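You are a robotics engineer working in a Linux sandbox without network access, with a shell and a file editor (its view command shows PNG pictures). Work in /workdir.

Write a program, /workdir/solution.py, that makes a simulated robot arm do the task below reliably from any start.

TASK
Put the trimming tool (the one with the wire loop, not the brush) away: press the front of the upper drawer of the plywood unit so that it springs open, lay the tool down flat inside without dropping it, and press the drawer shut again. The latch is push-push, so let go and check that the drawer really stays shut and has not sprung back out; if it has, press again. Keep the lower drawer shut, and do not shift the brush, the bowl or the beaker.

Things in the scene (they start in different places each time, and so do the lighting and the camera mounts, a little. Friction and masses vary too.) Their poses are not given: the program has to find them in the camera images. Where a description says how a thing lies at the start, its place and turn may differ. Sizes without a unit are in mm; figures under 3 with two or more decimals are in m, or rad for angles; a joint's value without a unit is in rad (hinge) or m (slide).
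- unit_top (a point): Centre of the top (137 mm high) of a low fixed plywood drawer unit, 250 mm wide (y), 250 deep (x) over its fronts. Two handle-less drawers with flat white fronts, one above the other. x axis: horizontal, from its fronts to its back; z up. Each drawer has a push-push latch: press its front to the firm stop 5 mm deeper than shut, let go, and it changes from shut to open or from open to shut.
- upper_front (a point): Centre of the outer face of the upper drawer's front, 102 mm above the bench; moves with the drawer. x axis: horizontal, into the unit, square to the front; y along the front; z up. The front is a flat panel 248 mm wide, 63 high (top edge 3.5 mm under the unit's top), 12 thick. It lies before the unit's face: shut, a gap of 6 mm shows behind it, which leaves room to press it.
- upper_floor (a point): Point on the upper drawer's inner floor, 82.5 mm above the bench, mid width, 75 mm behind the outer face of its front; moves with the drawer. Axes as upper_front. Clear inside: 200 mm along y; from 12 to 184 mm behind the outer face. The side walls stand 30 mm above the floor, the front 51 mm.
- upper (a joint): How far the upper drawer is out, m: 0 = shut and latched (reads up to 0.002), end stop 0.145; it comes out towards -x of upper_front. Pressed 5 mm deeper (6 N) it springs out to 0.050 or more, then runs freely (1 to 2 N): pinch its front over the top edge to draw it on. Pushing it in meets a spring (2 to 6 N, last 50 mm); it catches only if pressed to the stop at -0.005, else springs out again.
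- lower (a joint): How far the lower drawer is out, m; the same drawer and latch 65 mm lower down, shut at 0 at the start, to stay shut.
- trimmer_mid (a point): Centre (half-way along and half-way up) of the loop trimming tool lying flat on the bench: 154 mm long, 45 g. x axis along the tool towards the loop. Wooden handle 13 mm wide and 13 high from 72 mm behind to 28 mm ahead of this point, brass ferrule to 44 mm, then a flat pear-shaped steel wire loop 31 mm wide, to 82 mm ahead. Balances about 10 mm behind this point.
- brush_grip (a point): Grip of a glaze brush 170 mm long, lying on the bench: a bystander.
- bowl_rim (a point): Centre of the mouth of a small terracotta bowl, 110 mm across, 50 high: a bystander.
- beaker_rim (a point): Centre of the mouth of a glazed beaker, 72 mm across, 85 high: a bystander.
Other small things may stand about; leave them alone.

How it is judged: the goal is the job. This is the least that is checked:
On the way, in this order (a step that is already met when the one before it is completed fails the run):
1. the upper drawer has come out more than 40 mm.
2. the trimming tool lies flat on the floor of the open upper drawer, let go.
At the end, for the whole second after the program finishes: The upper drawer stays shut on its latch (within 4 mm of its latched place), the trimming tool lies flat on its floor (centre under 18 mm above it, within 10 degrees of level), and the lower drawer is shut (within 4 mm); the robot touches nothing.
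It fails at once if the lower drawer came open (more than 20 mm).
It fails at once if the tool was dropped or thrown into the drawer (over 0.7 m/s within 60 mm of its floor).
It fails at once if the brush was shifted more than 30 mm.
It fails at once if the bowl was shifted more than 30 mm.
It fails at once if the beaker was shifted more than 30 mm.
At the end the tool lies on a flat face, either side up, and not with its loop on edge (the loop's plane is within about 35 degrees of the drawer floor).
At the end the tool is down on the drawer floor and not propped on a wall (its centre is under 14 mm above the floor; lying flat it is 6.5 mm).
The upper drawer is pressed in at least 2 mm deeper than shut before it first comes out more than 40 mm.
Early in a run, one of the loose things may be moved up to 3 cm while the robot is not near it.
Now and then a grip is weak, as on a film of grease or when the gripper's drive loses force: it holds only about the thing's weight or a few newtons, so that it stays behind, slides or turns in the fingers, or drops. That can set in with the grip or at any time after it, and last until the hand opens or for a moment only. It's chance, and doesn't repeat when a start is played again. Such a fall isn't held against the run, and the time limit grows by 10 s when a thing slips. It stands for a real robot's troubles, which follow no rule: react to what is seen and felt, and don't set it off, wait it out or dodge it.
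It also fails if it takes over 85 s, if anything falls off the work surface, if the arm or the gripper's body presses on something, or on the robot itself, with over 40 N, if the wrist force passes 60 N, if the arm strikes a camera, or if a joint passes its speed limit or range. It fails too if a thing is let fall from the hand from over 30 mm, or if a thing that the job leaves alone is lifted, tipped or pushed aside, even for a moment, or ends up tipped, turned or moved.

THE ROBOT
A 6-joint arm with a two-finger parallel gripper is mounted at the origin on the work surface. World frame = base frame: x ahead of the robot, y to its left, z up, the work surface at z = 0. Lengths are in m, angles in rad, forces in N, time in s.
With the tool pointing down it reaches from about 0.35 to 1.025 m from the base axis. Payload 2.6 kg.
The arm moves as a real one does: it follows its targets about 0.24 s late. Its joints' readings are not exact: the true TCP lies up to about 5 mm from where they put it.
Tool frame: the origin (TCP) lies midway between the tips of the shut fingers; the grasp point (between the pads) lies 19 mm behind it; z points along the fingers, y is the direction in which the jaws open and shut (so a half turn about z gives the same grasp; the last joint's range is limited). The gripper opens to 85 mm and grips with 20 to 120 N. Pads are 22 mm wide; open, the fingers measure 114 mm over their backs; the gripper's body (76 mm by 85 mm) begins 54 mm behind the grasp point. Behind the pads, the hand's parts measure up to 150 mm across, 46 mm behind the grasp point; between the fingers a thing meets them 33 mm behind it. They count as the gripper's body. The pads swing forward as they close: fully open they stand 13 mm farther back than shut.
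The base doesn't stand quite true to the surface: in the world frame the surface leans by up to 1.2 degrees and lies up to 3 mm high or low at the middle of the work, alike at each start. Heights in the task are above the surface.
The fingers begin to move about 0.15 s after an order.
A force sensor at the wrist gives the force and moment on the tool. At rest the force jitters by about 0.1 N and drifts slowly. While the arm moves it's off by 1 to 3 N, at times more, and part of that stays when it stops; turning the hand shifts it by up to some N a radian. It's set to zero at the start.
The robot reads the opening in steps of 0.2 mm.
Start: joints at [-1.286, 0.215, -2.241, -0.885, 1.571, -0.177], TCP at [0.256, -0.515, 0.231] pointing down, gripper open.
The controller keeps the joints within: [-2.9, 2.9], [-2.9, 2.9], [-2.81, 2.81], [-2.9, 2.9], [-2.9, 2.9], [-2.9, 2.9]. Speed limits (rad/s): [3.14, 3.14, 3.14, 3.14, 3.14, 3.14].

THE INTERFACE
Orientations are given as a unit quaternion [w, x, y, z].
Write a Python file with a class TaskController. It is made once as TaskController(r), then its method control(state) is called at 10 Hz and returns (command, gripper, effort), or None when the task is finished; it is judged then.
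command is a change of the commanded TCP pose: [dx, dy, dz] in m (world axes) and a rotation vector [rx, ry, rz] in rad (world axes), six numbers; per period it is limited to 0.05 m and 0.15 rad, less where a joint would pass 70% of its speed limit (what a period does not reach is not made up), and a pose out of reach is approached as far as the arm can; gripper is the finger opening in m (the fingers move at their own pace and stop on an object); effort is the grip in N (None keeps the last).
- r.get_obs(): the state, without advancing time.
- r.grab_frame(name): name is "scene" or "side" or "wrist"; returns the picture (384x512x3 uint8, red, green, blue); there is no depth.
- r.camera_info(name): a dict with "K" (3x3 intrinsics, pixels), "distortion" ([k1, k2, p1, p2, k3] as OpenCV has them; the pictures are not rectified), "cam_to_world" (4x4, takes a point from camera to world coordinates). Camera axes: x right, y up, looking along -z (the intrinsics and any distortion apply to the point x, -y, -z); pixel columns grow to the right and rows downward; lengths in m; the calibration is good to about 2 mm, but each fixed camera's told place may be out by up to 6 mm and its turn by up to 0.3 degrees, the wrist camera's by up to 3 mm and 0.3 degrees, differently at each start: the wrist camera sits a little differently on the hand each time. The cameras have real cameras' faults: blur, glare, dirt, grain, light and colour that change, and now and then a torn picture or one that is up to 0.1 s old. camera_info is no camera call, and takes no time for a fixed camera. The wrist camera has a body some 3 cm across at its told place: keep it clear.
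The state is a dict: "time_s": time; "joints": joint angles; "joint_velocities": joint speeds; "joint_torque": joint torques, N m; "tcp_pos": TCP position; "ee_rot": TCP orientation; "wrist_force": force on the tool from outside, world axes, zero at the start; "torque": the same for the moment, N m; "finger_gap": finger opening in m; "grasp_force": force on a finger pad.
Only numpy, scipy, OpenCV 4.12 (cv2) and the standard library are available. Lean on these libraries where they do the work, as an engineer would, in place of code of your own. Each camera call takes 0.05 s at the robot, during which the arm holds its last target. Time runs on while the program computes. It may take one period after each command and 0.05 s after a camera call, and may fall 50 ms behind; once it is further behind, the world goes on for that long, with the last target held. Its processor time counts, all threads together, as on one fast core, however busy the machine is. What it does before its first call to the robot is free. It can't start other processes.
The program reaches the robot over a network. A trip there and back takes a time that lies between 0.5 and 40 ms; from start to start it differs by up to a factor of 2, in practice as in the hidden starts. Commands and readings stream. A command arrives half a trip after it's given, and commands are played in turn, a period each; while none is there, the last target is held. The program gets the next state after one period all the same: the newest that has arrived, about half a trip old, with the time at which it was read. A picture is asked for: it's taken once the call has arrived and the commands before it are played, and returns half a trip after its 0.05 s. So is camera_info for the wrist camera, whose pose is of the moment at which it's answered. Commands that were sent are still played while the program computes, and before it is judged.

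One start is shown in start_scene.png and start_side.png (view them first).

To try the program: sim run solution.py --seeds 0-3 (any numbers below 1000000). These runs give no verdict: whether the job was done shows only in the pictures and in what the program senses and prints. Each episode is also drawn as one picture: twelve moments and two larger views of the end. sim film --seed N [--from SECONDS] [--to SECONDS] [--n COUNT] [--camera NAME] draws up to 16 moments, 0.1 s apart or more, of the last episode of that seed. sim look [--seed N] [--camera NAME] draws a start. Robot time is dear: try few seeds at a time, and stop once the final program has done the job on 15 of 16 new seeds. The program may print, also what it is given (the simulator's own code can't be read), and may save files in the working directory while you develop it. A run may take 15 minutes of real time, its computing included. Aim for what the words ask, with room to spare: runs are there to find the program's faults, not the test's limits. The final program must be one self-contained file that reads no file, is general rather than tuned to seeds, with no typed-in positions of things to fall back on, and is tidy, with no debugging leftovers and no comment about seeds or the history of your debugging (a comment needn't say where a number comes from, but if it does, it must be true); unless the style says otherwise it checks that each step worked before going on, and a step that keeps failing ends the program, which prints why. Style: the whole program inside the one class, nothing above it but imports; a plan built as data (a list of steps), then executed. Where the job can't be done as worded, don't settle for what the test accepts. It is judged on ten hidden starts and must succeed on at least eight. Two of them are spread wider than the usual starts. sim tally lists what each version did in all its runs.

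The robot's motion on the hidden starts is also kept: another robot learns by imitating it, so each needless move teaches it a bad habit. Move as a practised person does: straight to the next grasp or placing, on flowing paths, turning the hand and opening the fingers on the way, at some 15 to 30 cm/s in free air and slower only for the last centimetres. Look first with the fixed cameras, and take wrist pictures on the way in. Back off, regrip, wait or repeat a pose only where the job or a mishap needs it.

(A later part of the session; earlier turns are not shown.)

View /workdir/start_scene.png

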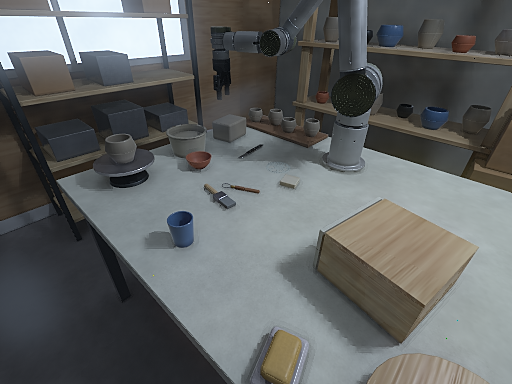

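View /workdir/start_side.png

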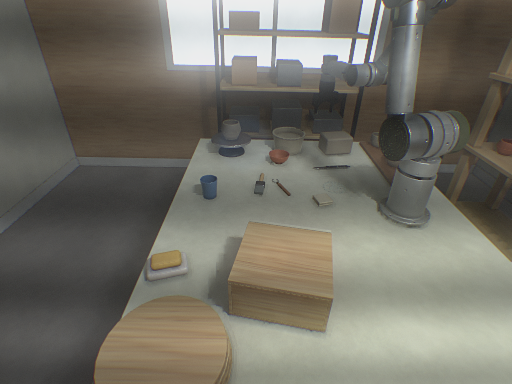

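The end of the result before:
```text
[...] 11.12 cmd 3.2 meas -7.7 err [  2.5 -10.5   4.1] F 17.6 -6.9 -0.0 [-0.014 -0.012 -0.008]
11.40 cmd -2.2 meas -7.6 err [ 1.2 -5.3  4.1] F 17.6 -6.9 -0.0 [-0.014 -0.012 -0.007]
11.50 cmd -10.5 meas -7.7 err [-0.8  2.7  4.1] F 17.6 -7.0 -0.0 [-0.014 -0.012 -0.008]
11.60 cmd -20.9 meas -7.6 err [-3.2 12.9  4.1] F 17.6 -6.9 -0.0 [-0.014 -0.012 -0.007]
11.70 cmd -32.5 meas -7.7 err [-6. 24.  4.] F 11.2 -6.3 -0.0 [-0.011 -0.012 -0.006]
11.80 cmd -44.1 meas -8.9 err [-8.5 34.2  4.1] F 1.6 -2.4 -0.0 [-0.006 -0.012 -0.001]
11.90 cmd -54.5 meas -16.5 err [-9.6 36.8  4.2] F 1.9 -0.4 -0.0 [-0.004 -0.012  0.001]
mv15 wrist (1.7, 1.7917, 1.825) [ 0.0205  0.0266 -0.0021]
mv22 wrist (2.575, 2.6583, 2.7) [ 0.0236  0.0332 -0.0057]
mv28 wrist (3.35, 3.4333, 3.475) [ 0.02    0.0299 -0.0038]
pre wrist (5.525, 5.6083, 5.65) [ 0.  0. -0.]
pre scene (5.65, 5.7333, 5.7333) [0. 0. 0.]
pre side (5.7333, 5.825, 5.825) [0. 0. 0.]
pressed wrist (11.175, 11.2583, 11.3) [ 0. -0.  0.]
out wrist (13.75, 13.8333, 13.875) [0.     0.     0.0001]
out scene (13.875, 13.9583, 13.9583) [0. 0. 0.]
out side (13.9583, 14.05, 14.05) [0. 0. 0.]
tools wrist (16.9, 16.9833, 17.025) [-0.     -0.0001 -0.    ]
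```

View /workdir/probe_0.44.png

View /workdir/probe_0.68.png

View /workdir/pics/film_26_0.png

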